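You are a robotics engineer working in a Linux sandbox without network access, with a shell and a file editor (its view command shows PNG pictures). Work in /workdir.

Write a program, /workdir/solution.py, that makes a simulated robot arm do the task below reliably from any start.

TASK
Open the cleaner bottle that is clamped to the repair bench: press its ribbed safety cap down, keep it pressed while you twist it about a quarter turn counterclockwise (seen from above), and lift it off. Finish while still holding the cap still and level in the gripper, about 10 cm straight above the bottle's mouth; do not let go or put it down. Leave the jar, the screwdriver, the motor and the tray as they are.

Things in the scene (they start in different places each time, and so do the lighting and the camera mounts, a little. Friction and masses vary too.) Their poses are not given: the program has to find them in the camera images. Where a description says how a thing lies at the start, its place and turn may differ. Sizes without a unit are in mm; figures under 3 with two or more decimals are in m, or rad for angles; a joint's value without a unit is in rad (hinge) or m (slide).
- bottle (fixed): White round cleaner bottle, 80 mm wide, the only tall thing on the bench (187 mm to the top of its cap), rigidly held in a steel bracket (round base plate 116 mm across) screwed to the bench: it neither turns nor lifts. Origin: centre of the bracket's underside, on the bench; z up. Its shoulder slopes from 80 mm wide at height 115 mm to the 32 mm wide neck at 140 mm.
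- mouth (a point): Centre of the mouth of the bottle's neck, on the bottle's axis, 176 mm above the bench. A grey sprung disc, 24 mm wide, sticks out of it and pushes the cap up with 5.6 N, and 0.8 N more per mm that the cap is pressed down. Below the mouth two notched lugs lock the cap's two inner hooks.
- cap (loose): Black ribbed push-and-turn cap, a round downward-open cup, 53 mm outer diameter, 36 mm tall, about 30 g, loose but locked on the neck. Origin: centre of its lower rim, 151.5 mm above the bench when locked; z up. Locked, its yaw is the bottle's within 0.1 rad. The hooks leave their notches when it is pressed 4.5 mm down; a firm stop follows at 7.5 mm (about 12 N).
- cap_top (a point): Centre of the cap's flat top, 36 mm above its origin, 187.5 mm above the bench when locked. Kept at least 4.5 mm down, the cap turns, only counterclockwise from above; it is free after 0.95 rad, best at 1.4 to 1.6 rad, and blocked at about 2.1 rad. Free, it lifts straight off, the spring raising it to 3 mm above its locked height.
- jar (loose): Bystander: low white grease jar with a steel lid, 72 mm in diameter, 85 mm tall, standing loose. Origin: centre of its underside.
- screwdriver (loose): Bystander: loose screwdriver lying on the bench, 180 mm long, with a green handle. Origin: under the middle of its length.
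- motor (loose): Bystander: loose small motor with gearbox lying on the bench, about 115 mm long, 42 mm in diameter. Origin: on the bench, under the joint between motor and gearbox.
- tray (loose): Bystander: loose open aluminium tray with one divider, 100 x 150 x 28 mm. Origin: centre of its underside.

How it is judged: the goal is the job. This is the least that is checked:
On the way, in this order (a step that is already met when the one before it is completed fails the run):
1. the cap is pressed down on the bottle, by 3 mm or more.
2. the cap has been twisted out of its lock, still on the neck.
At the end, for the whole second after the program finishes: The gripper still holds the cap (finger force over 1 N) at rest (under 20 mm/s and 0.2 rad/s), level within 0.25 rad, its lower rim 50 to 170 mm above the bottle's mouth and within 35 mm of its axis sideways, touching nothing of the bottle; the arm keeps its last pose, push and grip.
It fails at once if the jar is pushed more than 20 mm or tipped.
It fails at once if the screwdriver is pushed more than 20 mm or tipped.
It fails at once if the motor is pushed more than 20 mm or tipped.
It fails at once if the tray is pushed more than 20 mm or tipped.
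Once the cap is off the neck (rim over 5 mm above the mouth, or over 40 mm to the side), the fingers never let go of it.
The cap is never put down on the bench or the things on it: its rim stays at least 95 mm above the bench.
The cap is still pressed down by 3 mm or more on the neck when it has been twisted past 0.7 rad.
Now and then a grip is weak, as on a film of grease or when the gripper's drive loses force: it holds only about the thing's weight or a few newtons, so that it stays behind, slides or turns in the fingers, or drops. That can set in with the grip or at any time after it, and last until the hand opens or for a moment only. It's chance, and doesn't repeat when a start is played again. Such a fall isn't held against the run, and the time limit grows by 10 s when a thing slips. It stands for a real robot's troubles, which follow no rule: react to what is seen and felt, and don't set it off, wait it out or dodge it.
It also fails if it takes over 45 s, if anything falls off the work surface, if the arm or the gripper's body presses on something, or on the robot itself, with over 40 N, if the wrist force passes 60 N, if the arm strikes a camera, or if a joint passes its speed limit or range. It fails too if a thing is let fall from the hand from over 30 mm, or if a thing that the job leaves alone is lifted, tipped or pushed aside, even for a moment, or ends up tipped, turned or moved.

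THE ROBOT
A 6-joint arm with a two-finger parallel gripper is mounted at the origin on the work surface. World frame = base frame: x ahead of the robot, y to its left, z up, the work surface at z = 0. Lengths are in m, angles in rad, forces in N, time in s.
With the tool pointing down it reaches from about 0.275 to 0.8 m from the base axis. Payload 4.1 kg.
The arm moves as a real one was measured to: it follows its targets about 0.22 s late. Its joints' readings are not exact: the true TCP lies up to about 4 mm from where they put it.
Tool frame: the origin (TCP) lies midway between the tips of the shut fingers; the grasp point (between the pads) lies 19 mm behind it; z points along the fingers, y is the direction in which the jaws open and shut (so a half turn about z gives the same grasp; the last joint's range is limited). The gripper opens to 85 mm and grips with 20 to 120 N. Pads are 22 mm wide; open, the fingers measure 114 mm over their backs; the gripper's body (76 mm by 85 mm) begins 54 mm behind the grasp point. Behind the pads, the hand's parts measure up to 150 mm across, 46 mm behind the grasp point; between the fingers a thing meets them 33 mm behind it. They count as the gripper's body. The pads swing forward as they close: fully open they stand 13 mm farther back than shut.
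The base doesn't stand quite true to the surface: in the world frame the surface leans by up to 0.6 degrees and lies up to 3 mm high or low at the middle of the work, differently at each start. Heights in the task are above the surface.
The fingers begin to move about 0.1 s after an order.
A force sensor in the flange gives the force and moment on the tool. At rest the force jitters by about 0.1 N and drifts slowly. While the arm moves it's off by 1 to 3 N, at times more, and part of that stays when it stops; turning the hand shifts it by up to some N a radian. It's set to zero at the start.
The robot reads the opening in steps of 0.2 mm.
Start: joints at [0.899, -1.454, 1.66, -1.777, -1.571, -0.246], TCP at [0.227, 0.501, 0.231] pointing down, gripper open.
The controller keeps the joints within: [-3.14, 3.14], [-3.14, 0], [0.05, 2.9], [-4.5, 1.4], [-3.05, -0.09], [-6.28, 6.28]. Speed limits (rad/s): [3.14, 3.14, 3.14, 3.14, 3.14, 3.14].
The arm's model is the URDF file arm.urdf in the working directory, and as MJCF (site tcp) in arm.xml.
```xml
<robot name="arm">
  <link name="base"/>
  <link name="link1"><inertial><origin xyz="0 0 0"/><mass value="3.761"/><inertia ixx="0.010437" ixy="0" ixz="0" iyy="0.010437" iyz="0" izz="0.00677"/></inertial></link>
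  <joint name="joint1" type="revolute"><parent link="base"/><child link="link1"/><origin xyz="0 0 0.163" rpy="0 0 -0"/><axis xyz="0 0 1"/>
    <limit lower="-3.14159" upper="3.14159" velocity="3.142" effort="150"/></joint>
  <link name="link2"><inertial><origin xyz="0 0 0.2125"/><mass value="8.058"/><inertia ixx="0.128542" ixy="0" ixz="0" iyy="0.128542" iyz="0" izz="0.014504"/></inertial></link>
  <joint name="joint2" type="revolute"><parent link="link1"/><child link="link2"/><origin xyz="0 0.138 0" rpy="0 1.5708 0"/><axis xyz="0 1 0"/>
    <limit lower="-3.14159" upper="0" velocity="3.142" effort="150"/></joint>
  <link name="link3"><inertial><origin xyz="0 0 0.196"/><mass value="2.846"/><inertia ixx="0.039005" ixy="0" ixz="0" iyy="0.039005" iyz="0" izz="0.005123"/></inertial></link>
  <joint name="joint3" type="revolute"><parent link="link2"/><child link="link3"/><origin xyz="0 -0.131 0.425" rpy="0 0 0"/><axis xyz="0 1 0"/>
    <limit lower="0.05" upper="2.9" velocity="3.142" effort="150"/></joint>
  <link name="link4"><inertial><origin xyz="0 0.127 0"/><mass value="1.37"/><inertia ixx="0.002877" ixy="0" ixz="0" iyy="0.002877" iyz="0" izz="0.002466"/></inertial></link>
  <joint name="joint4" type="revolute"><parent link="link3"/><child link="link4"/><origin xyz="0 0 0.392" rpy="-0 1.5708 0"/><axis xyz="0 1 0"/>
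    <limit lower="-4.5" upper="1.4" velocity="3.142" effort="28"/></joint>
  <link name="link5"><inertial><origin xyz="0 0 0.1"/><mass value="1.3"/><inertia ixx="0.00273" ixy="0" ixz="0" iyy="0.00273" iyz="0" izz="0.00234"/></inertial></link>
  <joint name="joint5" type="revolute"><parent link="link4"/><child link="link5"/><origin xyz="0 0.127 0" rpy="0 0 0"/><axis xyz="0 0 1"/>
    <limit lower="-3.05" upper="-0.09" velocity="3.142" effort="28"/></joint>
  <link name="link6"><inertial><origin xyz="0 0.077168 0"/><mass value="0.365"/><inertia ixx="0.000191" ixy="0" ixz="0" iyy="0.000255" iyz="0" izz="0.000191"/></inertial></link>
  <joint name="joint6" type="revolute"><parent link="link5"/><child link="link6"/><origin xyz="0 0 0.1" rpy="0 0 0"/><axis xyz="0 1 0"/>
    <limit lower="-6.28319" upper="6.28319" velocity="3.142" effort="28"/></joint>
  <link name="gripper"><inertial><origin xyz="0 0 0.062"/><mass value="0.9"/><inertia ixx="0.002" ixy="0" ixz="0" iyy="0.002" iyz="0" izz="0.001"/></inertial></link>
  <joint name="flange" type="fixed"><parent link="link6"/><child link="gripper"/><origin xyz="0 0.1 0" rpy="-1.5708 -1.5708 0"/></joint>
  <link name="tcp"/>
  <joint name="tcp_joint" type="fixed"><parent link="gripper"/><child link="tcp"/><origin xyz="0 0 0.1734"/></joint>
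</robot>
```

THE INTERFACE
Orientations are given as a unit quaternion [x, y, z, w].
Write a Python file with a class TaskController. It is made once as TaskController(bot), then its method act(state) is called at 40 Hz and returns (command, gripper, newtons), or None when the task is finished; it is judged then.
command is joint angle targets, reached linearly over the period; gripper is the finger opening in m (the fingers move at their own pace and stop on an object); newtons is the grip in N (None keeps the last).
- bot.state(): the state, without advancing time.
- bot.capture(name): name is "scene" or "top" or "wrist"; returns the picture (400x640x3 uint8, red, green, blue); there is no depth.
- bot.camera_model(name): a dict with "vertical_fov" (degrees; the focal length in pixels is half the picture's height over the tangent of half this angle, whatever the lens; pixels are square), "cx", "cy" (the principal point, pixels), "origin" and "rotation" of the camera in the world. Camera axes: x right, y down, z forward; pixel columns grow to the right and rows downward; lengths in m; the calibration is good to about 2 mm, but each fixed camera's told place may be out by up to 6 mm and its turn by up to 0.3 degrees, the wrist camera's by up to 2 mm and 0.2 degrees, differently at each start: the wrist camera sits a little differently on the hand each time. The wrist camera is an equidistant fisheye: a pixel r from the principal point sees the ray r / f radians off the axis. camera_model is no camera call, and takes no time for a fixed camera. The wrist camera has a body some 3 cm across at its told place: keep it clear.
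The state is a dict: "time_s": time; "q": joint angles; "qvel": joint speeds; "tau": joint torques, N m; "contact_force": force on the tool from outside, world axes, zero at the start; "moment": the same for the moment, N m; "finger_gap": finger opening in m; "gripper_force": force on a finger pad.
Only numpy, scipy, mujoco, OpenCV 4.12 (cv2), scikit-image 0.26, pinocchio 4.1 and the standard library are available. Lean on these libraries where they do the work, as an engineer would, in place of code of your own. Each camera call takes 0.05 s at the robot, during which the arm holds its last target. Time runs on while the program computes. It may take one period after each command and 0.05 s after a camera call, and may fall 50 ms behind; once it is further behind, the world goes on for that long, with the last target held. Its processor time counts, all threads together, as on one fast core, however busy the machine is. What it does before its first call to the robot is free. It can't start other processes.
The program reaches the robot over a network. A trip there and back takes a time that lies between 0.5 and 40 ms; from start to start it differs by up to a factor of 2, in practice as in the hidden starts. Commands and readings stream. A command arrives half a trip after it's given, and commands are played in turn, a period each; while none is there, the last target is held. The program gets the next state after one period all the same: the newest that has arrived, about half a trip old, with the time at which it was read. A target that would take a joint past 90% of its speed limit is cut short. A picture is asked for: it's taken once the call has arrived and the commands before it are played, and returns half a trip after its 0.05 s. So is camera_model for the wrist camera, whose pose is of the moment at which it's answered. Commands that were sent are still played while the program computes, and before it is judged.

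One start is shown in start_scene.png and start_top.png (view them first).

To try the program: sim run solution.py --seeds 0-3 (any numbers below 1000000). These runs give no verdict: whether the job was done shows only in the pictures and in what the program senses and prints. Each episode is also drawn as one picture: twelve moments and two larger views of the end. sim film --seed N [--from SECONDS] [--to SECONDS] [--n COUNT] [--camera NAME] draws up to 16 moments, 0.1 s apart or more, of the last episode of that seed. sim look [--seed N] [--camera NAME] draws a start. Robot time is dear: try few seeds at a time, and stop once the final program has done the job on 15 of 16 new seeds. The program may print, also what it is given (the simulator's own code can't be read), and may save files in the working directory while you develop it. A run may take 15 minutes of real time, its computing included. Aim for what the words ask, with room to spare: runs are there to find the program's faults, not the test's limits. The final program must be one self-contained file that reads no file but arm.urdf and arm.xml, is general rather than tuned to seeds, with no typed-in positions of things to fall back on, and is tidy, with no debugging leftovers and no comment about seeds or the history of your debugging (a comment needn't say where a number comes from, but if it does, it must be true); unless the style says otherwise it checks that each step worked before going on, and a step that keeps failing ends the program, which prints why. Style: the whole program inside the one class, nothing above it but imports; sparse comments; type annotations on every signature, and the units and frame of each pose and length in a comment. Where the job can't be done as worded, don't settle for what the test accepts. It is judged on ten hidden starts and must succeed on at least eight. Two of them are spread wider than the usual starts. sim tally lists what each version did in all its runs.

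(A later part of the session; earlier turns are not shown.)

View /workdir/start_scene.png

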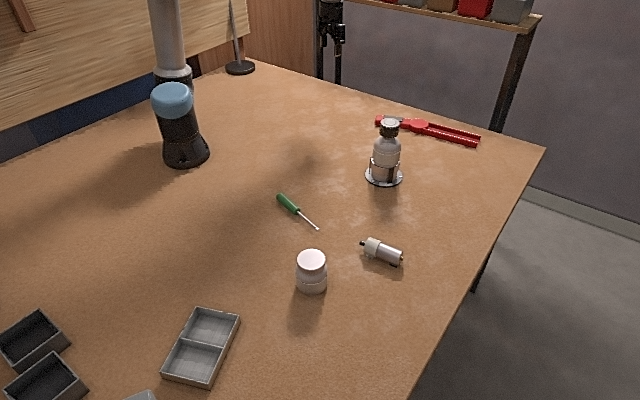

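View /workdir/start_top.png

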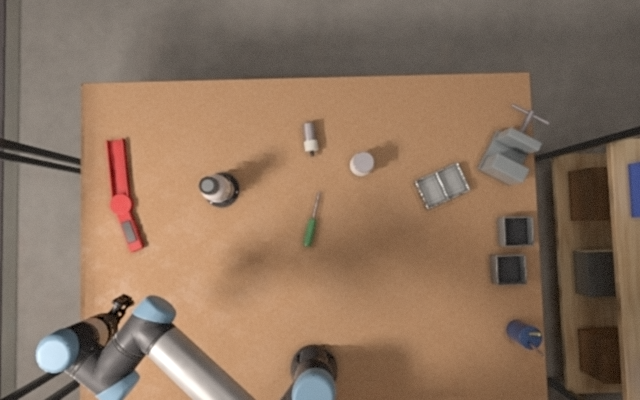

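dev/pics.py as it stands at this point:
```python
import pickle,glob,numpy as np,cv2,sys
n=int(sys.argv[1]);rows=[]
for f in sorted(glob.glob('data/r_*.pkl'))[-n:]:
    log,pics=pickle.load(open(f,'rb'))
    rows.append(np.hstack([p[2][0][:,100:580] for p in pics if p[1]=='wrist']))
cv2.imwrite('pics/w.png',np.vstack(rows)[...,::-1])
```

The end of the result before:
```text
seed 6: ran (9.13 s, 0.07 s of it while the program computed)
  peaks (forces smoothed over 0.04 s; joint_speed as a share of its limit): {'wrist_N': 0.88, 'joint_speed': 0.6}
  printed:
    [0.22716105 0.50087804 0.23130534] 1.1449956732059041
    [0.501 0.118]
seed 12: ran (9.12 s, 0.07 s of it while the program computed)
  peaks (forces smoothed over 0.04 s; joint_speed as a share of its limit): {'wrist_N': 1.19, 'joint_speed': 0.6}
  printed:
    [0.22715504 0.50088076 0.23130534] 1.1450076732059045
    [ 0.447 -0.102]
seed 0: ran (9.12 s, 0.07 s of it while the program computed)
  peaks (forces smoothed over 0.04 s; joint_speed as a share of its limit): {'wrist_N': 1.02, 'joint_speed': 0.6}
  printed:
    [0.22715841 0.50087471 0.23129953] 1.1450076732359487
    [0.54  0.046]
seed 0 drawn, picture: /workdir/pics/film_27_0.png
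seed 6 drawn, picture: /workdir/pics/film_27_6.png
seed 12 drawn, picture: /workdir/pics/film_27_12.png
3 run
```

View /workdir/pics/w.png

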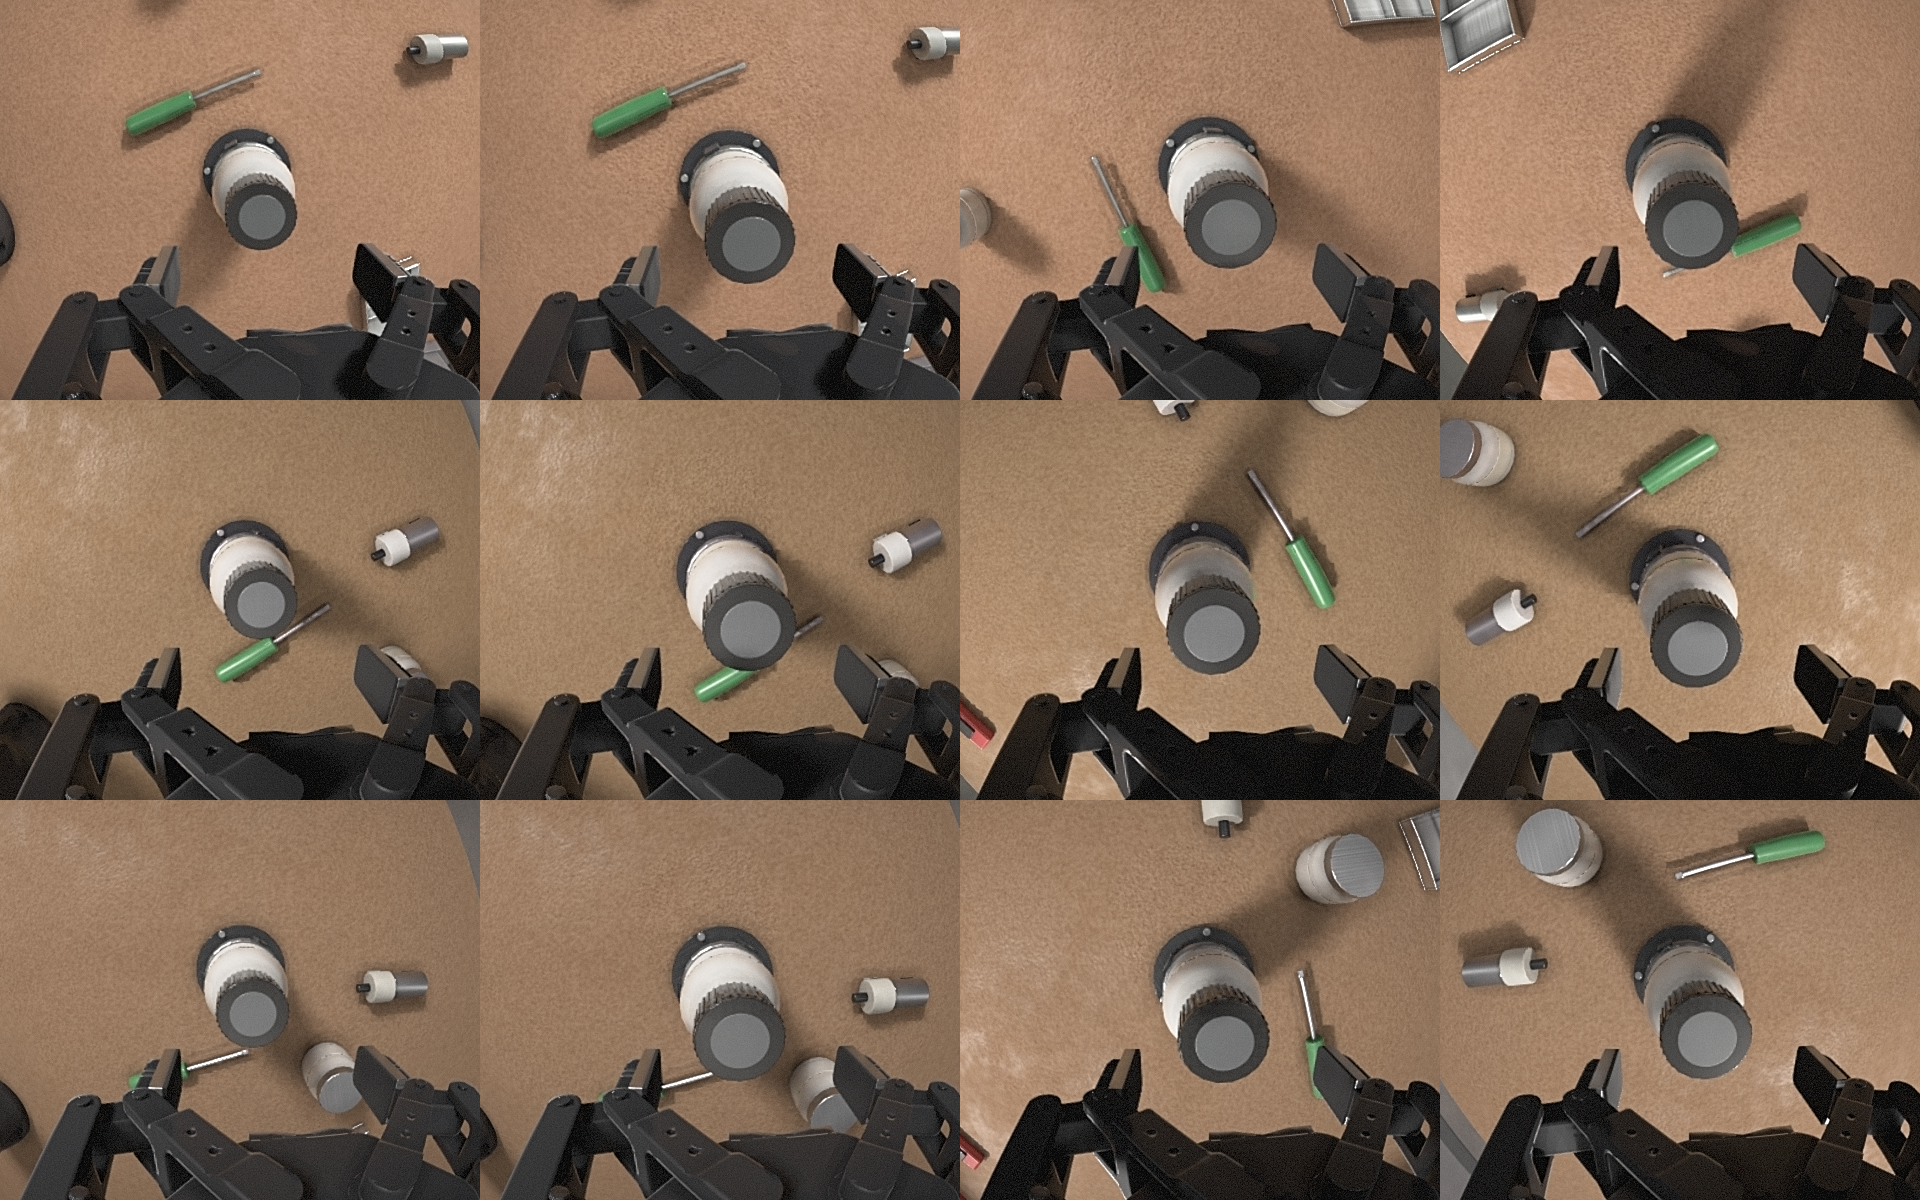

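```bash
cd /workdir; cat > dev/fine.py <<'E'
import pickle,glob,numpy as np,cv2,sys,time
from scipy.spatial.transform import Rotation as R
from scipy.optimize import least_squares
def sample(img,cam,P):
    p=(P-cam['origin'])@R.from_quat(cam['rotation']).as_matrix()
    f=200/np.tan(np.radians(cam['vertical_fov'])/2)
    r=np.hypot(p[...,0],p[...,1])+1e-9
    uv=(p[...,:2]*(f*np.arctan2(r,p[...,2])/r)[...,None]+[cam['cx'],cam['cy']]).astype(np.float32)
    return cv2.remap(img,uv[...,0],uv[...,1],cv2.INTER_LINEAR)
def fit(view,xy,z=.1875):
    img,cam=view; lum=cv2.GaussianBlur(np.log(img.astype(np.float32).mean(2)+8),(0,0),.8)
    a=np.linspace(0,2*np.pi,24,endpoint=False); d=np.c_[np.cos(a),np.sin(a),0*a]
    g=np.arange(-.025,.0251,.001); G=np.stack(np.meshgrid(g+xy[0],g+xy[1],[z]),-1).reshape(-1,1,3)
    s=np.percentile(sample(lum,cam,G+.0145*d)-sample(lum,cam,G+.0205*d),20,axis=1)
    c=G[s.argmax(),0]
    a=np.linspace(0,2*np.pi,72,endpoint=False); d=np.c_[np.cos(a),np.sin(a),0*a]
    rr=np.arange(.012,.023,.0001)
    for _ in range(2):
        prof=sample(lum,cam,c+rr[None,:,None]*d[:,None]); e=prof[:,:-10]-prof[:,10:]
        pts=c[:2]+rr[e.argmax(1)+5][:,None]*d[:,:2]
        r=least_squares(lambda v:np.hypot(*(pts-v[:2]).T)-v[2],[*c[:2],.017],loss='soft_l1',f_scale=2e-4,x_scale=1e-3)
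        c=np.r_[r.x[:2],z]
    return r.x,s.max(),np.median(abs(r.fun))
if __name__=='__main__':
  for f in sorted(glob.glob('data/r_*.pkl'))[-int(sys.argv[1]):]:
    log,pics=pickle.load(open(f,'rb'));print()
    for t,c,v,(p,Rm) in pics:
        if c=='wrist':
            t=time.time();x,s,res=fit(v,p[:2]); print((x*1e3).round(2),round(s,2),round(res*1e3,2),(p*1e3).round(2),(Rm.T@(v[1]['origin']-p)*1e3).round(1),round(time.time()-t,3))
E
python3 dev/fine.py 3
cat > dev/plot.py <<'E'
import pickle,glob,numpy as np,sys
f=sorted(glob.glob('data/r_*.pkl'))[-int(sys.argv[1])]; step=int(sys.argv[2]); t0=float(sys.argv[3]) if len(sys.argv)>3 else 0; t1=float(sys.argv[4]) if len(sys.argv)>4 else 99
log,_=pickle.load(open(f,'rb'))
np.set_printoptions(suppress=True,linewidth=200,formatter={'float':lambda x:'%7.2f'%x})
for l in log[::step]:
    if t0<=l['time_s']<=t1: print('%5.2f %-8s'%(l['time_s'],l['tag']),l['cmd']*1e3,(l['p']-l['cmd'])*1e3,'%5.2f %5.2f'%(l['cyaw'],l['yaw']),l['contact_force'],l['moment'][:2],'%6.3f'%l['moment'][2],'%.1f %.1f'%(l['finger_gap']*1e3,l['gripper_force']))
E
python3 dev/plot.py 1 6
```

```text

[ 451.26 -110.57   17.55] 0.51 0.15 [ 446.92 -101.75  260.  ] [  67.9  -20.3 -143.1] 0.025
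[ 451.23 -110.63   17.6 ] 0.47 0.1 [ 447.   -102.    210.14] [  67.9  -20.4 -143.1] 0.019
[ 448.42 -109.94   17.29] 0.36 0.1 [ 447. -102.  210.] [  68.   -20.3 -143.1] 0.019
[ 448.99 -107.12   17.51] 0.47 0.08 [ 447. -102.  210.] [  68.   -20.3 -143.1] 0.02

[508.28 118.47  17.6 ] 0.48 0.07 [500.89 118.16 260.  ] [  67.9  -20.3 -143.1] 0.019
[508.08 118.18  17.79] 0.52 0.1 [501.   118.   210.13] [  67.9  -20.4 -143.1] 0.019
[502.77 120.59  17.78] 0.51 0.08 [501. 118. 210.] [  68.   -20.3 -143.1] 0.019
[505.28 125.85  17.8 ] 0.61 0.09 [501. 118. 210.] [  68.   -20.3 -143.1] 0.018

[539.02  42.43  17.42] 0.39 0.1 [539.88  46.18 260.  ] [  67.9  -20.3 -143.1] 0.017
[538.86  42.12  17.57] 0.36 0.09 [540.    46.   210.14] [  67.9  -20.4 -143.1] 0.017
[533.43  45.34  17.68] 0.63 0.09 [540.  46. 210.] [  68.   -20.3 -143.1] 0.017
[536.82  50.71  17.57] 0.39 0.07 [540.  46. 210.] [  68.   -20.3 -143.1] 0.017
 0.00          [ 227.16  500.87  231.86] [   0.00    0.00   -0.56]  1.15  1.15 [   0.00    0.00    0.00] [  -0.00   -0.00]  0.000 85.4 0.0
 0.28          [ 227.16  500.87  251.64] [  -0.04   -0.06  -19.78]  1.15  1.15 [   0.10   -0.56   -0.67] [  -0.00   -0.01]  0.015 85.0 0.0
 0.43          [ 227.16  500.87  276.69] [  -0.01   -0.03  -34.84]  1.15  1.14 [  -0.29   -0.19   -1.12] [  -0.01    0.00]  0.004 85.0 0.0
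 0.58          [ 228.74  498.57  281.19] [  -1.37    2.58  -19.21]  1.15  1.15 [  -1.04    0.37   -0.69] [   0.01   -0.01]  0.008 85.0 0.0
 0.73          [ 240.60  481.33  280.38] [ -12.40   18.54   -5.11]  1.15  1.15 [  -0.66    0.78   -0.29] [   0.08    0.04] -0.005 85.0 0.0
 0.88          [ 262.24  449.87  278.91] [ -27.36   40.10    0.20]  1.15  1.15 [  -1.39    0.88   -0.10] [   0.10    0.08] -0.000 85.0 0.0
 1.03          [ 291.47  407.36  276.92] [ -40.62   60.07    2.47]  1.15  1.15 [  -0.73    1.65    0.57] [   0.11    0.07]  0.001 85.0 0.0
 1.18          [ 326.14  356.95  274.56] [ -50.62   75.86    3.66]  1.15  1.15 [  -0.49    0.85   -0.07] [   0.09    0.06]  0.008 85.0 0.0
 1.33          [ 364.07  301.80  271.98] [ -57.13   86.78    4.31]  1.15  1.15 [  -1.59    1.08   -0.34] [   0.07    0.05]  0.001 85.0 0.0
 1.48          [ 403.09  245.07  269.32] [ -60.31   92.66    4.53]  1.15  1.15 [  -0.30    0.96    0.32] [   0.03    0.02]  0.003 85.0 0.0
 1.63          [ 441.01  189.93  266.74] [ -60.23   93.39    4.45]  1.15  1.15 [  -0.19    0.40    0.85] [   0.01    0.02] -0.009 85.0 0.0
 1.78          [ 475.68  139.52  264.38] [ -56.90   88.79    4.15]  1.15  1.14 [  -1.73    0.89   -0.28] [  -0.01    0.00]  0.000 85.0 0.0
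 1.93          [ 504.92   97.00  262.39] [ -50.25   78.64    3.75]  1.15  1.14 [   0.68    0.37    0.38] [  -0.02   -0.01]  0.004 85.0 0.0
 2.08          [ 526.56   65.55  260.92] [ -40.18   62.90    3.08]  1.15  1.14 [  -0.20   -0.09   -0.10] [  -0.05   -0.03] -0.000 85.0 0.0
 2.23          [ 538.42   48.30  260.11] [ -26.58   41.62    2.08]  1.15  1.14 [  -0.12    0.28    0.09] [  -0.08   -0.04] -0.002 85.0 0.0
 2.38          [ 540.00   46.00  260.00] [ -11.00   17.49    0.85]  1.15  1.14 [  -0.14   -0.50   -0.59] [  -0.10   -0.06] -0.007 85.0 0.0
 2.53          [ 540.00   46.00  260.00] [  -3.26    5.20    0.24]  1.15  1.14 [  -0.86   -0.05    0.26] [  -0.06   -0.03] -0.001 85.0 0.0
 2.68          [ 540.00   46.00  260.00] [  -0.88    1.40    0.03]  1.15  1.14 [  -0.22    0.32   -0.29] [  -0.02    0.00]  0.004 85.0 0.0
 2.83          [ 540.00   46.00  260.00] [  -0.23    0.36    0.01]  1.15  1.14 [  -0.23    0.46   -0.12] [  -0.00    0.03] -0.004 85.0 0.0
 3.05          [ 540.00   46.00  255.99] [  -0.03    0.05    4.01]  1.15  1.15 [  -0.13    0.46   -0.20] [   0.00    0.01] -0.005 85.0 0.0
 3.20          [ 540.00   46.00  239.86] [   0.06   -0.00   18.18]  1.15  1.15 [  -0.38    0.04    0.57] [  -0.00    0.01]  0.016 85.0 0.0
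 3.35          [ 540.00   46.00  221.08] [   0.19   -0.02   27.16]  1.15  1.15 [  -0.31   -0.45    0.96] [  -0.01    0.02] -0.008 85.0 0.0
 3.50          [ 540.00   46.00  210.28] [   0.22   -0.03   22.08]  1.15  1.15 [   0.13    0.57   -0.05] [   0.01    0.02]  0.005 85.0 0.0
 3.65          [ 540.00   46.00  210.00] [   0.07   -0.01    8.41]  1.15  1.15 [  -0.34    0.22   -0.49] [  -0.00    0.01]  0.002 85.0 0.0
 3.80          [ 540.00   46.00  210.00] [   0.02   -0.01    2.44]  1.15  1.14 [  -0.06   -0.02    0.17] [  -0.01    0.01]  0.005 85.0 0.0
 3.95          [ 540.00   46.00  210.00] [  -0.01    0.00    0.64]  1.15  1.15 [  -0.23    0.23    0.29] [  -0.00    0.01] -0.002 85.0 0.0
 4.10          [ 540.00   46.00  210.00] [  -0.00   -0.00    0.17]  1.15  1.15 [  -0.29    0.19    0.41] [   0.01    0.02]  0.005 85.0 0.0
 4.32          [ 540.00   46.00  210.00] [  -0.00   -0.00    0.02]  1.07  1.14 [  -0.14    0.50    0.33] [  -0.00    0.00] -0.004 85.0 0.0
 4.47          [ 540.00   46.00  210.00] [  -0.00   -0.00    0.00]  0.89  1.11 [   0.19    0.34    0.12] [  -0.01   -0.00] -0.008 85.0 0.0
 4.62          [ 540.00   46.00  210.00] [   0.00   -0.00   -0.00]  0.63  0.99 [   0.50   -0.33    0.30] [  -0.01   -0.00]  0.002 85.0 0.0
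 4.77          [ 540.00   46.00  210.00] [   0.00   -0.00   -0.00]  0.33  0.78 [   1.29   -1.34    0.47] [  -0.04   -0.05] -0.011 85.0 0.0
 4.92          [ 540.00   46.00  210.00] [  -0.00    0.00   -0.01]  0.04  0.52 [   3.64   -1.48    0.60] [  -0.06   -0.12] -0.024 85.0 0.0
 5.07          [ 540.00   46.00  210.00] [   0.00   -0.00   -0.00] -0.21  0.23 [   4.23   -3.49   -0.40] [  -0.11   -0.13] -0.047 85.0 0.0
 5.22          [ 540.00   46.00  210.00] [   0.00   -0.00   -0.00] -0.38 -0.04 [   5.28   -5.07    0.66] [  -0.15   -0.15] -0.058 85.0 0.0
 5.37          [ 540.00   46.00  210.00] [   0.00   -0.00   -0.00] -0.43 -0.25 [   4.72   -5.69    0.69] [  -0.21   -0.16] -0.059 85.0 0.0
 5.52          [ 540.00   46.00  210.00] [   0.00    0.01   -0.00] -0.43 -0.37 [   4.47   -6.90    0.62] [  -0.23   -0.17] -0.070 85.0 0.0
 5.67          [ 540.00   46.00  210.00] [   0.00   -0.00    0.00] -0.43 -0.41 [   4.90   -6.71    0.59] [  -0.23   -0.16] -0.079 85.0 0.0
 5.82          [ 540.00   46.00  210.00] [   0.00   -0.00    0.01] -0.43 -0.42 [   4.87   -6.62    0.33] [  -0.23   -0.15] -0.079 85.0 0.0
 6.03          [ 540.00   46.00  210.00] [   0.00   -0.00    0.00] -0.43 -0.43 [   4.86   -6.74    0.22] [  -0.24   -0.15] -0.070 85.0 0.0
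 6.18          [ 540.00   46.00  210.00] [  -0.00    0.00    0.00] -0.55 -0.43 [   4.74   -6.81    0.44] [  -0.24   -0.16] -0.067 85.0 0.0
 6.33          [ 540.00   46.00  210.00] [  -0.00   -0.00   -0.00] -0.76 -0.49 [   4.43   -7.29    0.62] [  -0.25   -0.15] -0.073 85.0 0.0
 6.48          [ 540.00   46.00  210.00] [  -0.00   -0.00   -0.00] -1.04 -0.64 [   3.82   -8.27    0.41] [  -0.28   -0.14] -0.083 85.0 0.0
 6.63          [ 540.00   46.00  210.00] [  -0.00   -0.00   -0.00] -1.34 -0.87 [   3.46   -9.12    0.33] [  -0.32   -0.13] -0.091 85.0 0.0
 6.78          [ 540.00   46.00  210.00] [  -0.00   -0.00   -0.00] -1.62 -1.15 [   2.05  -10.80    0.26] [  -0.37   -0.07] -0.090 85.0 0.0
 6.93          [ 540.00   46.00  210.00] [  -0.00   -0.00   -0.00] -1.85 -1.43 [   1.04  -11.11    0.83] [  -0.39   -0.03] -0.108 85.0 0.0
 7.08          [ 540.00   46.00  210.00] [   0.00   -0.00    0.00] -1.98 -1.68 [  -0.22  -11.50    0.49] [  -0.41    0.01] -0.104 85.0 0.0
 7.23          [ 540.00   46.00  210.00] [   0.00   -0.00    0.00] -2.00 -1.87 [  -1.34  -11.01    0.11] [  -0.41    0.05] -0.106 85.0 0.0
 7.38          [ 540.00   46.00  210.00] [  -0.00   -0.00   -0.00] -2.00 -1.96 [  -1.91  -11.76    0.49] [  -0.43    0.07] -0.097 85.0 0.0
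 7.53          [ 540.00   46.00  210.00] [   0.00    0.00    0.00] -2.00 -1.99 [  -1.85  -11.40    0.31] [  -0.41    0.07] -0.092 85.0 0.0
 7.68          [ 540.00   46.00  210.00] [   0.00    0.00    0.00] -2.00 -1.99 [  -2.06  -11.39    0.35] [  -0.40    0.07] -0.091 85.0 0.0
```

```bash
cd /workdir; (cat dev/base.py; sed -n '2,/^if __name__/p' dev/fine.py | head -n -1; cat <<'E'
class TaskController(Base):
    def run(self):
        xy=self.coarse()
        yield from self.move(self.pos+[0,0,.03],self.yaw,.3)
        y0=self.yaw
        yield from self.move([*xy,.26],y0,1.6); 
        yield from self.move([*xy,.215],y0,.4); yield from self.wait(.7); a=fit(self.snap(),xy)[0]
        yield from self.move([*xy,.215],y0-1.5,1.1); yield from self.wait(.7); b=fit(self.snap(),xy)[0]
        A,B=complex(*a[:2]),complex(*b[:2]); w=np.exp(-1.5j); e=(A-B)/(1-w); c=A-e; xy=np.array([c.real,c.imag]); print(a,b,xy)
        self.tag='down'
        yield from self.move([*xy,.2],self.yaw,.4)
        yield from self.move([*xy,.153],self.yaw,.8); yield from self.wait(.6); self.snap()
        self.tag='grip'; self.opening=0.;
        yield from self.wait(1.); self.newtons=60.; yield from self.wait(.6); self.snap()
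        self.tag='press'; f0=self.state['contact_force'][2]
        while self.state['contact_force'][2]-f0<14 and self.pos[2]>.14:
            self.pos=self.pos-[0,0,.004*self.DT]; yield
        self.tag='hold'; yield from self.wait(.6); self.snap()
        self.tag='twist'
        yield from self.move(self.pos,y0,2.); yield from self.wait(.6); self.snap()
        self.tag='rise'
        yield from self.move(self.pos+[0,0,.016],y0,2.); 
        self.tag='lift'
        yield from self.move([*xy,.278],y0,1.5); yield from self.wait(.6); self.snap()
E
) > dev/probe2.py; sim run dev/probe2.py --seeds 6; python3 dev/plot.py 1 4 4.5; python3 dev/pics.py 1
```

```text
seed 6: ran (20.47 s, 0.06 s of it while the program computed)
  peaks (forces smoothed over 0.04 s; joint_speed as a share of its limit): {'wrist_N': 3.02, 'joint_speed': 0.61}
  printed:
    [0.50811867 0.11820098 0.01775042] [0.50298264 0.12030759 0.01775408] [0.5066813  0.12201086]
seed 6 drawn, picture: /workdir/pics/film_28_6.png
1 run
 4.58          [ 501.00  118.00  215.00] [  -0.00   -0.00   -0.00] -0.36 -0.34 [   1.79   -4.50    0.85] [  -0.16   -0.02]  0.163 85.0 0.0
 4.68          [ 501.00  118.00  215.00] [  -0.00   -0.00   -0.00] -0.36 -0.35 [   1.38   -4.67    0.57] [  -0.16   -0.03]  0.170 85.0 0.0
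 4.78          [ 501.00  118.00  215.00] [  -0.00    0.00   -0.00] -0.36 -0.35 [   1.51   -4.59    0.68] [  -0.16   -0.03]  0.167 85.0 0.0
 4.88          [ 501.00  118.00  215.00] [  -0.00   -0.00   -0.00] -0.36 -0.35 [   1.40   -4.29    0.47] [  -0.15   -0.02]  0.163 85.0 0.0
 5.05 down     [ 501.89  118.63  212.66] [  -0.89   -0.63    2.34] -0.36 -0.35 [   1.36   -4.35    0.48] [  -0.15   -0.03]  0.166 85.0 0.0
 5.15 down     [ 503.84  120.01  207.50] [  -2.67   -1.85    7.14] -0.36 -0.35 [   1.50   -4.34    0.34] [  -0.15   -0.01]  0.165 85.0 0.0
 5.25 down     [ 505.79  121.38  202.34] [  -3.81   -2.72   10.31] -0.36 -0.35 [   1.28   -4.56    0.58] [  -0.17   -0.01]  0.170 85.0 0.0
 5.35 down     [ 506.68  122.01  200.00] [  -3.30   -2.37    8.93] -0.36 -0.36 [   1.47   -4.22    0.47] [  -0.15   -0.01]  0.149 85.0 0.0
 5.45 down     [ 506.68  122.01  197.98] [  -1.83   -1.31    6.88] -0.36 -0.36 [   1.89   -4.31    0.51] [  -0.15   -0.03]  0.157 85.0 0.0
 5.55 down     [ 506.68  122.01  192.66] [  -0.85   -0.61    9.23] -0.36 -0.35 [   1.65   -4.61    1.03] [  -0.16   -0.03]  0.176 85.0 0.0
 5.65 down     [ 506.68  122.01  185.13] [  -0.31   -0.26   13.62] -0.36 -0.35 [   1.92   -4.23    0.77] [  -0.15   -0.04]  0.181 85.0 0.0
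 5.75 down     [ 506.68  122.01  176.50] [  -0.07   -0.11   17.56] -0.36 -0.35 [   1.12   -3.97    1.00] [  -0.14   -0.01]  0.150 85.0 0.0
 5.85 down     [ 506.68  122.01  167.87] [   0.06   -0.05   19.76] -0.36 -0.35 [   1.63   -4.56    0.54] [  -0.15   -0.05]  0.164 85.0 0.0
 5.95 down     [ 506.68  122.01  160.34] [   0.11   -0.01   19.62] -0.36 -0.35 [   1.89   -3.74    0.46] [  -0.13   -0.04]  0.160 85.0 0.0
 6.05 down     [ 506.68  122.01  155.02] [   0.11   -0.01   16.92] -0.36 -0.36 [   1.69   -4.16    0.79] [  -0.15   -0.03]  0.158 85.0 0.0
 6.15 down     [ 506.68  122.01  153.00] [   0.08   -0.01   11.55] -0.36 -0.36 [   1.73   -3.95    0.36] [  -0.14   -0.04]  0.160 85.0 0.0
 6.25 down     [ 506.68  122.01  153.00] [   0.01   -0.01    5.85] -0.36 -0.36 [   1.67   -3.86    0.82] [  -0.15   -0.02]  0.155 85.0 0.0
 6.35 down     [ 506.68  122.01  153.00] [  -0.01   -0.00    2.61] -0.36 -0.36 [   1.73   -4.01    0.28] [  -0.14   -0.03]  0.154 85.0 0.0
 6.45 down     [ 506.68  122.01  153.00] [  -0.02    0.00    1.10] -0.36 -0.36 [   1.41   -4.48    0.35] [  -0.15   -0.03]  0.160 85.0 0.0
 6.55 down     [ 506.68  122.01  153.00] [  -0.01   -0.00    0.45] -0.36 -0.36 [   1.29   -4.58    0.30] [  -0.15   -0.02]  0.152 85.0 0.0
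 6.65 down     [ 506.68  122.01  153.00] [  -0.00   -0.00    0.19] -0.36 -0.36 [   1.48   -4.50    0.05] [  -0.14   -0.04]  0.158 85.0 0.0
 6.75 grip     [ 506.68  122.01  153.00] [  -0.00   -0.00    0.08] -0.36 -0.36 [   1.69   -4.15    0.21] [  -0.16   -0.03]  0.150 85.0 0.0
 6.92 grip     [ 506.68  122.01  153.00] [  -0.00   -0.00    0.02] -0.36 -0.36 [   1.56   -4.26    0.50] [  -0.14   -0.04]  0.159 85.0 0.0
 7.03 grip     [ 506.68  122.01  153.00] [   0.00   -0.00    0.01] -0.36 -0.36 [   1.54   -4.38    0.21] [  -0.14   -0.04]  0.169 73.9 0.0
 7.12 grip     [ 506.68  122.01  153.00] [  -0.00   -0.00    0.00] -0.36 -0.36 [   1.66   -4.34    0.31] [  -0.14   -0.02]  0.160 59.9 0.0
 7.22 grip     [ 506.68  122.01  153.00] [   0.09   -0.01    0.18] -0.36 -0.35 [   0.75   -4.40    2.86] [  -0.21    0.18]  0.160 52.8 23.5
 7.33 grip     [ 506.68  122.01  153.00] [   0.09   -0.02    0.19] -0.36 -0.36 [   0.91   -4.31    2.81] [  -0.20    0.12]  0.176 52.8 23.5
 7.42 grip     [ 506.68  122.01  153.00] [   0.06   -0.05    0.10] -0.36 -0.36 [   1.69   -4.56    1.34] [  -0.28   -0.04]  0.144 52.0 15.2
 7.53 grip     [ 506.68  122.01  153.00] [   0.01   -0.01    0.01] -0.36 -0.36 [   1.82   -4.47    0.34] [  -0.16   -0.03]  0.155 52.8 0.8
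 7.62 grip     [ 506.68  122.01  153.00] [   0.00   -0.00    0.00] -0.36 -0.36 [   1.74   -4.50    0.50] [  -0.18   -0.03]  0.164 52.8 0.7
 7.72 grip     [ 506.68  122.01  153.00] [   0.00   -0.01    0.00] -0.36 -0.36 [   1.75   -4.47    0.36] [  -0.16   -0.04]  0.169 52.8 0.7
 7.83 grip     [ 506.68  122.01  153.00] [   0.00   -0.01    0.00] -0.36 -0.36 [   1.78   -4.71    0.47] [  -0.17   -0.03]  0.161 52.8 0.7
 7.92 grip     [ 506.68  122.01  153.00] [   0.01   -0.01    0.00] -0.36 -0.36 [   1.96   -4.63    0.29] [  -0.17   -0.03]  0.160 52.8 0.7
 8.03 grip     [ 506.68  122.01  153.00] [   0.01   -0.01    0.00] -0.36 -0.36 [   1.61   -4.58    0.63] [  -0.17   -0.03]  0.169 52.8 0.7
 8.12 grip     [ 506.68  122.01  153.00] [   0.00   -0.01    0.00] -0.36 -0.36 [   1.77   -4.63    0.44] [  -0.18   -0.03]  0.169 52.8 0.7
 8.22 grip     [ 506.68  122.01  153.00] [   0.01   -0.00    0.00] -0.36 -0.36 [   1.70   -4.49    0.43] [  -0.17   -0.04]  0.166 52.8 0.7
 8.32 grip     [ 506.68  122.01  153.00] [   0.01   -0.01    0.00] -0.36 -0.36 [   1.71   -4.63    0.59] [  -0.17   -0.03]  0.164 52.8 0.7
 8.49 press    [ 506.68  122.01  152.80] [   0.01   -0.01    0.20] -0.36 -0.36 [   1.80   -4.59    0.47] [  -0.16   -0.04]  0.165 52.8 0.7
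 8.59 press    [ 506.68  122.01  152.40] [   0.01   -0.01    0.58] -0.36 -0.36 [   1.66   -4.61    0.65] [  -0.18   -0.02]  0.179 52.8 0.7
 8.69 press    [ 506.68  122.01  152.00] [   0.00   -0.00    0.81] -0.36 -0.36 [   1.55   -4.43    0.74] [  -0.16   -0.02]  0.168 52.8 0.7
 8.79 press    [ 506.68  122.01  151.60] [   0.01   -0.00    0.92] -0.36 -0.36 [   1.78   -4.22    0.61] [  -0.15   -0.03]  0.154 52.8 0.7
 8.89 press    [ 506.68  122.01  151.20] [   0.00   -0.00    0.97] -0.36 -0.36 [   1.42   -4.40    0.73] [  -0.16   -0.02]  0.157 52.8 0.7
 8.99 press    [ 506.68  122.01  150.80] [   0.01   -0.00    0.99] -0.36 -0.36 [   1.83   -4.31    0.61] [  -0.16   -0.02]  0.161 52.8 0.7
 9.09 press    [ 506.68  122.01  150.40] [   0.00   -0.00    1.00] -0.36 -0.36 [   1.97   -4.39    0.47] [  -0.15   -0.03]  0.154 52.8 0.7
 9.19 press    [ 506.68  122.01  150.00] [   0.00   -0.00    1.00] -0.36 -0.36 [   1.65   -4.39    0.41] [  -0.15   -0.04]  0.168 52.8 0.6
 9.29 press    [ 506.68  122.01  149.60] [   0.00   -0.00    0.99] -0.36 -0.36 [   1.88   -4.74    0.43] [  -0.15   -0.04]  0.182 52.8 0.6
 9.39 press    [ 506.68  122.01  149.20] [   0.00   -0.00    1.00] -0.36 -0.36 [   1.96   -4.83    0.27] [  -0.16   -0.04]  0.180 52.8 0.5
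 9.49 press    [ 506.68  122.01  148.80] [   0.00   -0.00    1.00] -0.36 -0.36 [   1.94   -4.68    0.29] [  -0.16   -0.04]  0.183 52.8 0.6
 9.59 press    [ 506.68  122.01  148.40] [   0.00   -0.00    1.00] -0.36 -0.36 [   2.03   -4.57    0.62] [  -0.16   -0.04]  0.172 52.8 0.7
 9.69 press    [ 506.68  122.01  148.00] [   0.01   -0.00    1.00] -0.36 -0.36 [   1.87   -4.48    0.58] [  -0.15   -0.04]  0.170 52.8 0.7
 9.79 press    [ 506.68  122.01  147.60] [   0.00    0.00    1.00] -0.36 -0.36 [   1.91   -4.70    0.63] [  -0.15   -0.05]  0.174 52.8 0.7
 9.89 press    [ 506.68  122.01  147.20] [   0.01    0.01    1.00] -0.36 -0.35 [   1.70   -4.28    0.44] [  -0.14   -0.05]  0.173 52.8 0.7
 9.99 press    [ 506.68  122.01  146.80] [   0.01    0.01    1.00] -0.36 -0.35 [   1.79   -4.03    0.45] [  -0.12   -0.04]  0.158 52.6 0.7
10.09 press    [ 506.68  122.01  146.40] [  -0.03   -0.04    0.96] -0.36 -0.36 [   1.41   -4.11    0.31] [  -0.23    0.01]  0.138 52.2 1.3
10.19 press    [ 506.68  122.01  146.00] [  -0.01   -0.04    0.98] -0.36 -0.36 [   1.52   -4.55    0.95] [  -0.27    0.03]  0.152 52.2 0.7
10.29 press    [ 506.68  122.01  145.60] [  -0.01   -0.04    0.99] -0.36 -0.36 [   1.69   -4.62    0.61] [  -0.26    0.02]  0.155 52.2 0.7
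10.39 press    [ 506.68  122.01  145.20] [  -0.01   -0.04    0.99] -0.36 -0.36 [   1.29   -4.73    0.49] [  -0.26    0.01]  0.149 52.2 0.7
10.49 press    [ 506.68  122.01  144.80] [  -0.01   -0.04    0.99] -0.36 -0.36 [   1.57   -4.43    0.61] [  -0.26    0.02]  0.156 52.2 0.6
10.59 press    [ 506.68  122.01  144.40] [  -0.01   -0.04    0.99] -0.36 -0.36 [   1.37   -4.75    0.83] [  -0.26    0.01]  0.159 52.2 0.6
10.69 press    [ 506.68  122.01  144.00] [  -0.01   -0.04    0.99] -0.36 -0.36 [   1.14   -4.65    0.90] [  -0.25    0.02]  0.147 52.2 0.6
10.79 press    [ 506.68  122.01  143.60] [  -0.01   -0.04    0.99] -0.36 -0.36 [   1.20   -4.68    0.90] [  -0.25    0.04]  0.148 52.2 0.6
10.89 press    [ 506.68  122.01  143.20] [  -0.01   -0.04    0.99] -0.36 -0.36 [   1.33   -4.55    0.85] [  -0.25    0.01]  0.152 52.2 0.6
10.99 press    [ 506.68  122.01  142.80] [  -0.00   -0.04    0.99] -0.36 -0.36 [   1.13   -4.53    0.73] [  -0.26    0.03]  0.150 52.2 0.6
11.09 press    [ 506.68  122.01  142.40] [  -0.00   -0.04    0.99] -0.36 -0.36 [   1.20   -4.48    0.72] [  -0.25    0.02]  0.149 52.2 0.7
11.19 press    [ 506.68  122.01  142.00] [  -0.01   -0.04    0.99] -0.36 -0.36 [   1.35   -4.81    0.65] [  -0.24    0.01]  0.150 52.2 0.7
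11.29 press    [ 506.68  122.01  141.60] [  -0.00   -0.04    0.99] -0.36 -0.36 [   1.55   -4.78    0.93] [  -0.24    0.00]  0.152 52.2 0.7
11.39 press    [ 506.68  122.01  141.20] [  -0.00   -0.04    0.99] -0.36 -0.36 [   1.38   -4.68    0.84] [  -0.24    0.01]  0.149 52.2 0.7
11.49 press    [ 506.68  122.01  140.80] [  -0.00   -0.03    0.99] -0.36 -0.36 [   1.67   -4.64    1.06] [  -0.24    0.01]  0.158 52.2 0.7
11.59 press    [ 506.68  122.01  140.40] [  -0.00   -0.03    0.99] -0.36 -0.36 [   1.62   -4.76    0.77] [  -0.24    0.01]  0.158 52.2 0.7
11.69 press    [ 506.68  122.01  140.00] [  -0.00   -0.04    1.00] -0.36 -0.36 [   1.93   -5.01    0.90] [  -0.25    0.00]  0.162 52.2 0.7
11.79 hold     [ 506.68  122.01  139.90] [  -0.01   -0.03    0.69] -0.36 -0.36 [   1.64   -4.73    0.83] [  -0.24   -0.00]  0.164 52.2 0.7
11.89 hold     [ 506.68  122.01  139.90] [  -0.01   -0.03    0.34] -0.36 -0.36 [   1.56   -4.54    0.53] [  -0.22    0.01]  0.160 52.2 0.7
11.99 hold     [ 506.68  122.01  139.90] [  -0.01   -0.03    0.15] -0.36 -0.36 [   1.47   -4.77    0.66] [  -0.23    0.00]  0.155 52.2 0.7
12.09 hold     [ 506.68  122.01  139.90] [  -0.00   -0.03    0.06] -0.36 -0.36 [   1.48   -4.62    0.62] [  -0.22    0.01]  0.147 52.2 0.7
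12.19 hold     [ 506.68  122.01  139.90] [  -0.00   -0.03    0.03] -0.36 -0.36 [   1.55   -4.57    0.57] [  -0.23    0.01]  0.156 52.2 0.7
12.29 hold     [ 506.68  122.01  139.90] [  -0.00   -0.03    0.01] -0.36 -0.36 [   1.39   -4.78    0.79] [  -0.23    0.01]  0.150 52.2 0.7
12.46 twist    [ 506.68  122.01  139.90] [  -0.00   -0.03    0.00] -0.34 -0.36 [   1.46   -4.60    0.67] [  -0.23    0.01]  0.159 52.2 0.7
12.56 twist    [ 506.68  122.01  139.90] [  -0.01   -0.03   -0.01] -0.31 -0.35 [   1.60   -4.67    0.61] [  -0.23    0.00]  0.153 52.2 1.0
12.66 twist    [ 506.68  122.01  139.90] [  -0.01   -0.03   -0.01] -0.26 -0.34 [   1.63   -4.74    0.57] [  -0.21   -0.01]  0.160 52.2 1.0
12.76 twist    [ 506.68  122.01  139.90] [  -0.01   -0.02   -0.01] -0.20 -0.32 [   1.79   -4.54    0.70] [  -0.19   -0.03]  0.146 52.6 1.0
12.86 twist    [ 506.68  122.01  139.90] [  -0.00   -0.01   -0.01] -0.12 -0.28 [   1.63   -3.78    0.34] [  -0.15   -0.04]  0.147 53.2 0.3
12.96 twist    [ 506.68  122.01  139.90] [   0.00    0.01    0.00] -0.03 -0.22 [   2.34   -3.79    0.33] [  -0.10   -0.06]  0.162 53.7 0.8
13.06 twist    [ 506.68  122.01  139.90] [   0.00    0.03    0.00]  0.07 -0.15 [   2.41   -3.52   -0.27] [  -0.02   -0.07]  0.149 54.1 0.5
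13.16 twist    [ 506.68  122.01  139.90] [   0.00    0.05    0.00]  0.17 -0.07 [   2.28   -2.24    0.29] [   0.04   -0.07]  0.117 54.1 0.5
13.26 twist    [ 506.68  122.01  139.90] [  -0.00    0.07    0.00]  0.28  0.03 [   1.62   -2.25   -0.06] [   0.08   -0.04]  0.110 53.9 0.5
13.36 twist    [ 506.68  122.01  139.90] [  -0.02    0.10   -0.01]  0.39  0.13 [   1.56   -1.86    0.54] [   0.15   -0.03]  0.111 53.0 0.6
13.46 twist    [ 506.68  122.01  139.90] [  -0.03    0.12   -0.02]  0.51  0.23 [   1.53   -0.89    0.10] [   0.25    0.02]  0.105 51.8 0.8
13.56 twist    [ 506.68  122.01  139.90] [  -0.05    0.14   -0.02]  0.62  0.34 [   1.61   -1.21    0.28] [   0.07    0.02]  0.081 53.0 0.4
13.66 twist    [ 506.68  122.01  139.90] [  -0.06    0.13   -0.03]  0.72  0.45 [   0.97   -0.72    0.59] [   0.15    0.08]  0.050 54.1 0.5
13.76 twist    [ 506.68  122.01  139.90] [  -0.07    0.12   -0.03]  0.82  0.56 [   0.66   -0.18    1.14] [   0.19    0.11]  0.037 54.3 0.6
13.86 twist    [ 506.68  122.01  139.90] [  -0.05    0.07   -0.02]  0.91  0.67 [   1.09   -0.86    0.86] [   0.07    0.06]  0.042 54.3 0.4
13.96 twist    [ 506.68  122.01  139.90] [  -0.06    0.08   -0.03]  0.99  0.77 [   0.12    0.19   -0.07] [   0.18    0.17]  0.034 53.2 0.6
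14.06 twist    [ 506.68  122.01  139.90] [  -0.09    0.10   -0.05]  1.05  0.86 [  -0.25    0.61    0.48] [   0.20    0.23]  0.025 52.0 0.7
14.16 twist    [ 506.68  122.01  139.90] [  -0.12    0.12   -0.07]  1.10  0.94 [  -0.53    0.98    1.03] [   0.17    0.26]  0.003 52.8 0.8
14.26 twist    [ 506.68  122.01  139.90] [  -0.11    0.09   -0.06]  1.13  1.01 [  -0.87    0.45    0.65] [   0.16    0.26]  0.001 53.7 0.7
14.36 twist    [ 506.68  122.01  139.90] [  -0.11    0.08   -0.06]  1.14  1.07 [  -0.97    0.32    0.59] [   0.15    0.27] -0.011 54.1 0.7
14.46 twist    [ 506.68  122.01  139.90] [  -0.11    0.08   -0.06]  1.14  1.11 [  -1.46    1.12    0.46] [   0.13    0.29] -0.012 54.3 0.7
14.56 twist    [ 506.68  122.01  139.90] [  -0.11    0.08   -0.06]  1.14  1.13 [  -1.48    0.52    0.81] [   0.12    0.29] -0.017 54.3 0.7
14.66 twist    [ 506.68  122.01  139.90] [  -0.11    0.07   -0.06]  1.14  1.14 [  -1.57    0.39    0.64] [   0.11    0.28] -0.014 54.5 0.7
14.76 twist    [ 506.68  122.01  139.90] [  -0.11    0.07   -0.06]  1.14  1.14 [  -1.37    0.57    0.82] [   0.11    0.29] -0.010 54.5 0.7
14.86 twist    [ 506.68  122.01  139.90] [  -0.11    0.07   -0.06]  1.14  1.14 [  -1.36    0.55    0.91] [   0.10    0.29] -0.002 54.5 0.7
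14.96 rise     [ 506.68  122.01  139.91] [  -0.11    0.07   -0.07]  1.14  1.14 [  -1.56    0.63    0.86] [   0.12    0.29] -0.007 54.5 0.7
15.13 rise     [ 506.68  122.01  140.08] [  -0.11    0.07   -0.24]  1.14  1.14 [  -1.13    0.73    0.78] [   0.11    0.28] -0.003 54.5 0.7
15.23 rise     [ 506.68  122.01  140.46] [  -0.12    0.07   -0.59]  1.14  1.15 [  -1.26    0.38    0.90] [   0.10    0.28]  0.003 54.5 0.6
15.33 rise     [ 506.68  122.01  141.03] [  -0.12    0.07   -1.02]  1.14  1.15 [  -1.46    0.43    0.67] [   0.09    0.28] -0.006 54.5 0.6
15.43 rise     [ 506.68  122.01  141.76] [  -0.13    0.07   -1.44]  1.14  1.15 [  -1.40    0.92    0.56] [   0.11    0.29] -0.001 54.5 0.7
15.53 rise     [ 506.68  122.01  142.63] [  -0.13    0.07   -1.83]  1.14  1.15 [  -1.33    0.52    0.52] [   0.11    0.29]  0.009 54.5 0.7
15.63 rise     [ 506.68  122.01  143.61] [  -0.12    0.07   -2.17]  1.14  1.15 [  -1.27    0.57    0.35] [   0.11    0.30]  0.004 54.5 0.7
15.73 rise     [ 506.68  122.01  144.68] [  -0.12    0.07   -2.45]  1.14  1.15 [  -1.42    1.13    0.18] [   0.13    0.29]  0.009 54.5 0.7
15.83 rise     [ 506.68  122.01  145.82] [  -0.12    0.07   -2.68]  1.14  1.15 [  -1.15    0.50   -0.26] [   0.13    0.29]  0.013 54.5 0.7
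15.93 rise     [ 506.68  122.01  147.00] [  -0.11    0.07   -2.84]  1.14  1.15 [  -1.43    0.58   -0.42] [   0.12    0.29] -0.001 54.5 0.6
16.03 rise     [ 506.68  122.01  148.20] [  -0.11    0.07   -2.95]  1.14  1.15 [  -1.25    0.52   -0.15] [   0.12    0.29] -0.012 54.5 0.6
16.13 rise     [ 506.68  122.01  149.39] [  -0.11    0.07   -3.00]  1.14  1.15 [  -1.66    0.52    0.05] [   0.10    0.30] -0.007 54.5 0.6
16.23 rise     [ 506.68  122.01  150.55] [  -0.10    0.06   -2.99]  1.14  1.15 [  -1.32    0.36    0.11] [   0.11    0.28] -0.004 54.5 0.6
16.33 rise     [ 506.68  122.01  151.66] [  -0.10    0.06   -2.91]  1.14  1.15 [  -1.43    0.49   -0.35] [   0.11    0.27] -0.008 54.5 0.6
16.43 rise     [ 506.68  122.01  152.69] [  -0.09    0.06   -2.78]  1.14  1.15 [  -1.02    0.59   -0.24] [   0.12    0.29]  0.012 54.5 0.6
16.53 rise     [ 506.68  122.01  153.62] [  -0.11    0.07   -2.59]  1.14  1.15 [  -1.31    0.36    0.01] [   0.13    0.29] -0.003 54.5 0.7
16.63 rise     [ 506.68  122.01  154.42] [  -0.11    0.07   -2.35]  1.14  1.15 [  -1.06    0.45   -0.47] [   0.15    0.30]  0.005 54.3 0.7
16.73 rise     [ 506.68  122.01  155.08] [  -0.11    0.07   -2.04]  1.14  1.15 [  -1.10    0.42   -0.47] [   0.12    0.31] -0.011 54.3 0.7
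16.83 rise     [ 506.68  122.01  155.55] [  -0.11    0.07   -1.67]  1.14  1.15 [  -1.45    0.53   -0.39] [   0.13    0.31] -0.005 54.3 0.7
16.93 rise     [ 506.68  122.01  155.83] [  -0.11    0.07   -1.24]  1.14  1.15 [  -1.38    0.55   -0.25] [   0.13    0.32] -0.012 54.3 0.7
17.03 lift     [ 506.68  122.01  156.00] [  -0.11    0.07   -0.86]  1.14  1.15 [  -1.33    0.25   -0.68] [   0.13    0.31]  0.002 54.3 0.7
17.13 lift     [ 506.68  122.01  158.30] [  -0.11    0.07   -2.78]  1.14  1.15 [  -1.40    0.68   -0.46] [   0.13    0.31] -0.005 54.3 0.7
17.23 lift     [ 506.68  122.01  163.32] [  -0.14    0.07   -7.17]  1.14  1.15 [  -1.61    0.71   -0.63] [   0.14    0.33]  0.004 54.3 0.7
17.33 lift     [ 506.68  122.01  170.61] [  -0.16    0.07  -12.45]  1.14  1.15 [  -1.58    1.06   -1.08] [   0.15    0.33] -0.005 54.1 0.7
17.43 lift     [ 506.68  122.01  179.75] [  -0.16    0.06  -17.55]  1.14  1.15 [  -1.37    1.00   -0.92] [   0.15    0.32] -0.002 54.1 0.7
17.53 lift     [ 506.68  122.01  190.30] [  -0.12    0.07  -21.95]  1.14  1.15 [  -0.99    0.81   -0.80] [   0.15    0.33] -0.011 54.1 0.7
17.63 lift     [ 506.68  122.01  201.83] [  -0.05    0.07  -25.42]  1.14  1.15 [  -1.69    0.81   -0.84] [   0.15    0.33] -0.013 54.1 0.7
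17.73 lift     [ 506.68  122.01  213.90] [   0.06    0.04  -27.85]  1.14  1.15 [  -2.61    1.11   -0.50] [   0.30    0.65] -0.022 52.6 1.6
17.83 lift     [ 506.68  122.01  226.08] [   0.19    0.00  -29.22]  1.14  1.15 [   0.01    0.11   -0.53] [   0.01    0.02] -0.002 44.9 0.0
17.93 lift     [ 506.68  122.01  237.93] [   0.24   -0.00  -29.55]  1.14  1.15 [  -0.28   -0.40   -0.61] [   0.01    0.03] -0.013 29.2 0.0
18.03 lift     [ 506.68  122.01  249.02] [   0.28   -0.00  -28.80]  1.14  1.15 [  -0.05    0.27   -0.34] [  -0.01    0.01] -0.011 13.2 0.0
18.13 lift     [ 506.68  122.01  258.92] [   0.30   -0.01  -26.96]  1.14  1.14 [   0.03   -0.28   -0.02] [  -0.01    0.02] -0.011 0.2 0.0
18.23 lift     [ 506.68  122.01  267.19] [   0.29   -0.00  -24.05]  1.14  1.15 [  -0.24   -0.06   -0.35] [  -0.01    0.01] -0.001 0.0 0.0
18.33 lift     [ 506.68  122.01  273.40] [   0.26   -0.00  -20.05]  1.14  1.15 [  -0.64   -0.62   -0.30] [  -0.01    0.02] -0.007 0.0 0.0
18.43 lift     [ 506.68  122.01  277.11] [   0.23   -0.00  -14.97]  1.14  1.15 [  -0.05    0.01   -0.31] [  -0.00    0.01] -0.006 0.0 0.0
18.53 lift     [ 506.68  122.01  278.00] [   0.18    0.00   -8.92]  1.14  1.15 [  -0.20    0.51    0.18] [  -0.00    0.01] -0.001 0.0 0.0
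18.63 lift     [ 506.68  122.01  278.00] [   0.14    0.00   -4.26]  1.14  1.15 [  -0.41    0.03   -0.05] [  -0.00    0.03] -0.006 0.0 0.0
18.73 lift     [ 506.68  122.01  278.00] [   0.08   -0.01   -1.85]  1.14  1.14 [   0.15   -0.04   -0.02] [  -0.00    0.02]  0.001 0.0 0.0
18.83 lift     [ 506.68  122.01  278.00] [   0.03    0.01   -0.78]  1.14  1.15 [  -0.21    0.06   -0.27] [  -0.00    0.01] -0.009 0.0 0.0
18.93 lift     [ 506.68  122.01  278.00] [   0.02   -0.00   -0.32]  1.14  1.14 [  -0.29   -0.24   -0.47] [  -0.01    0.03] -0.005 0.0 0.0
19.03 lift     [ 506.68  122.01  278.00] [   0.02   -0.00   -0.13]  1.14  1.14 [  -0.30    0.13   -0.32] [  -0.01    0.01] -0.010 0.0 0.0
```

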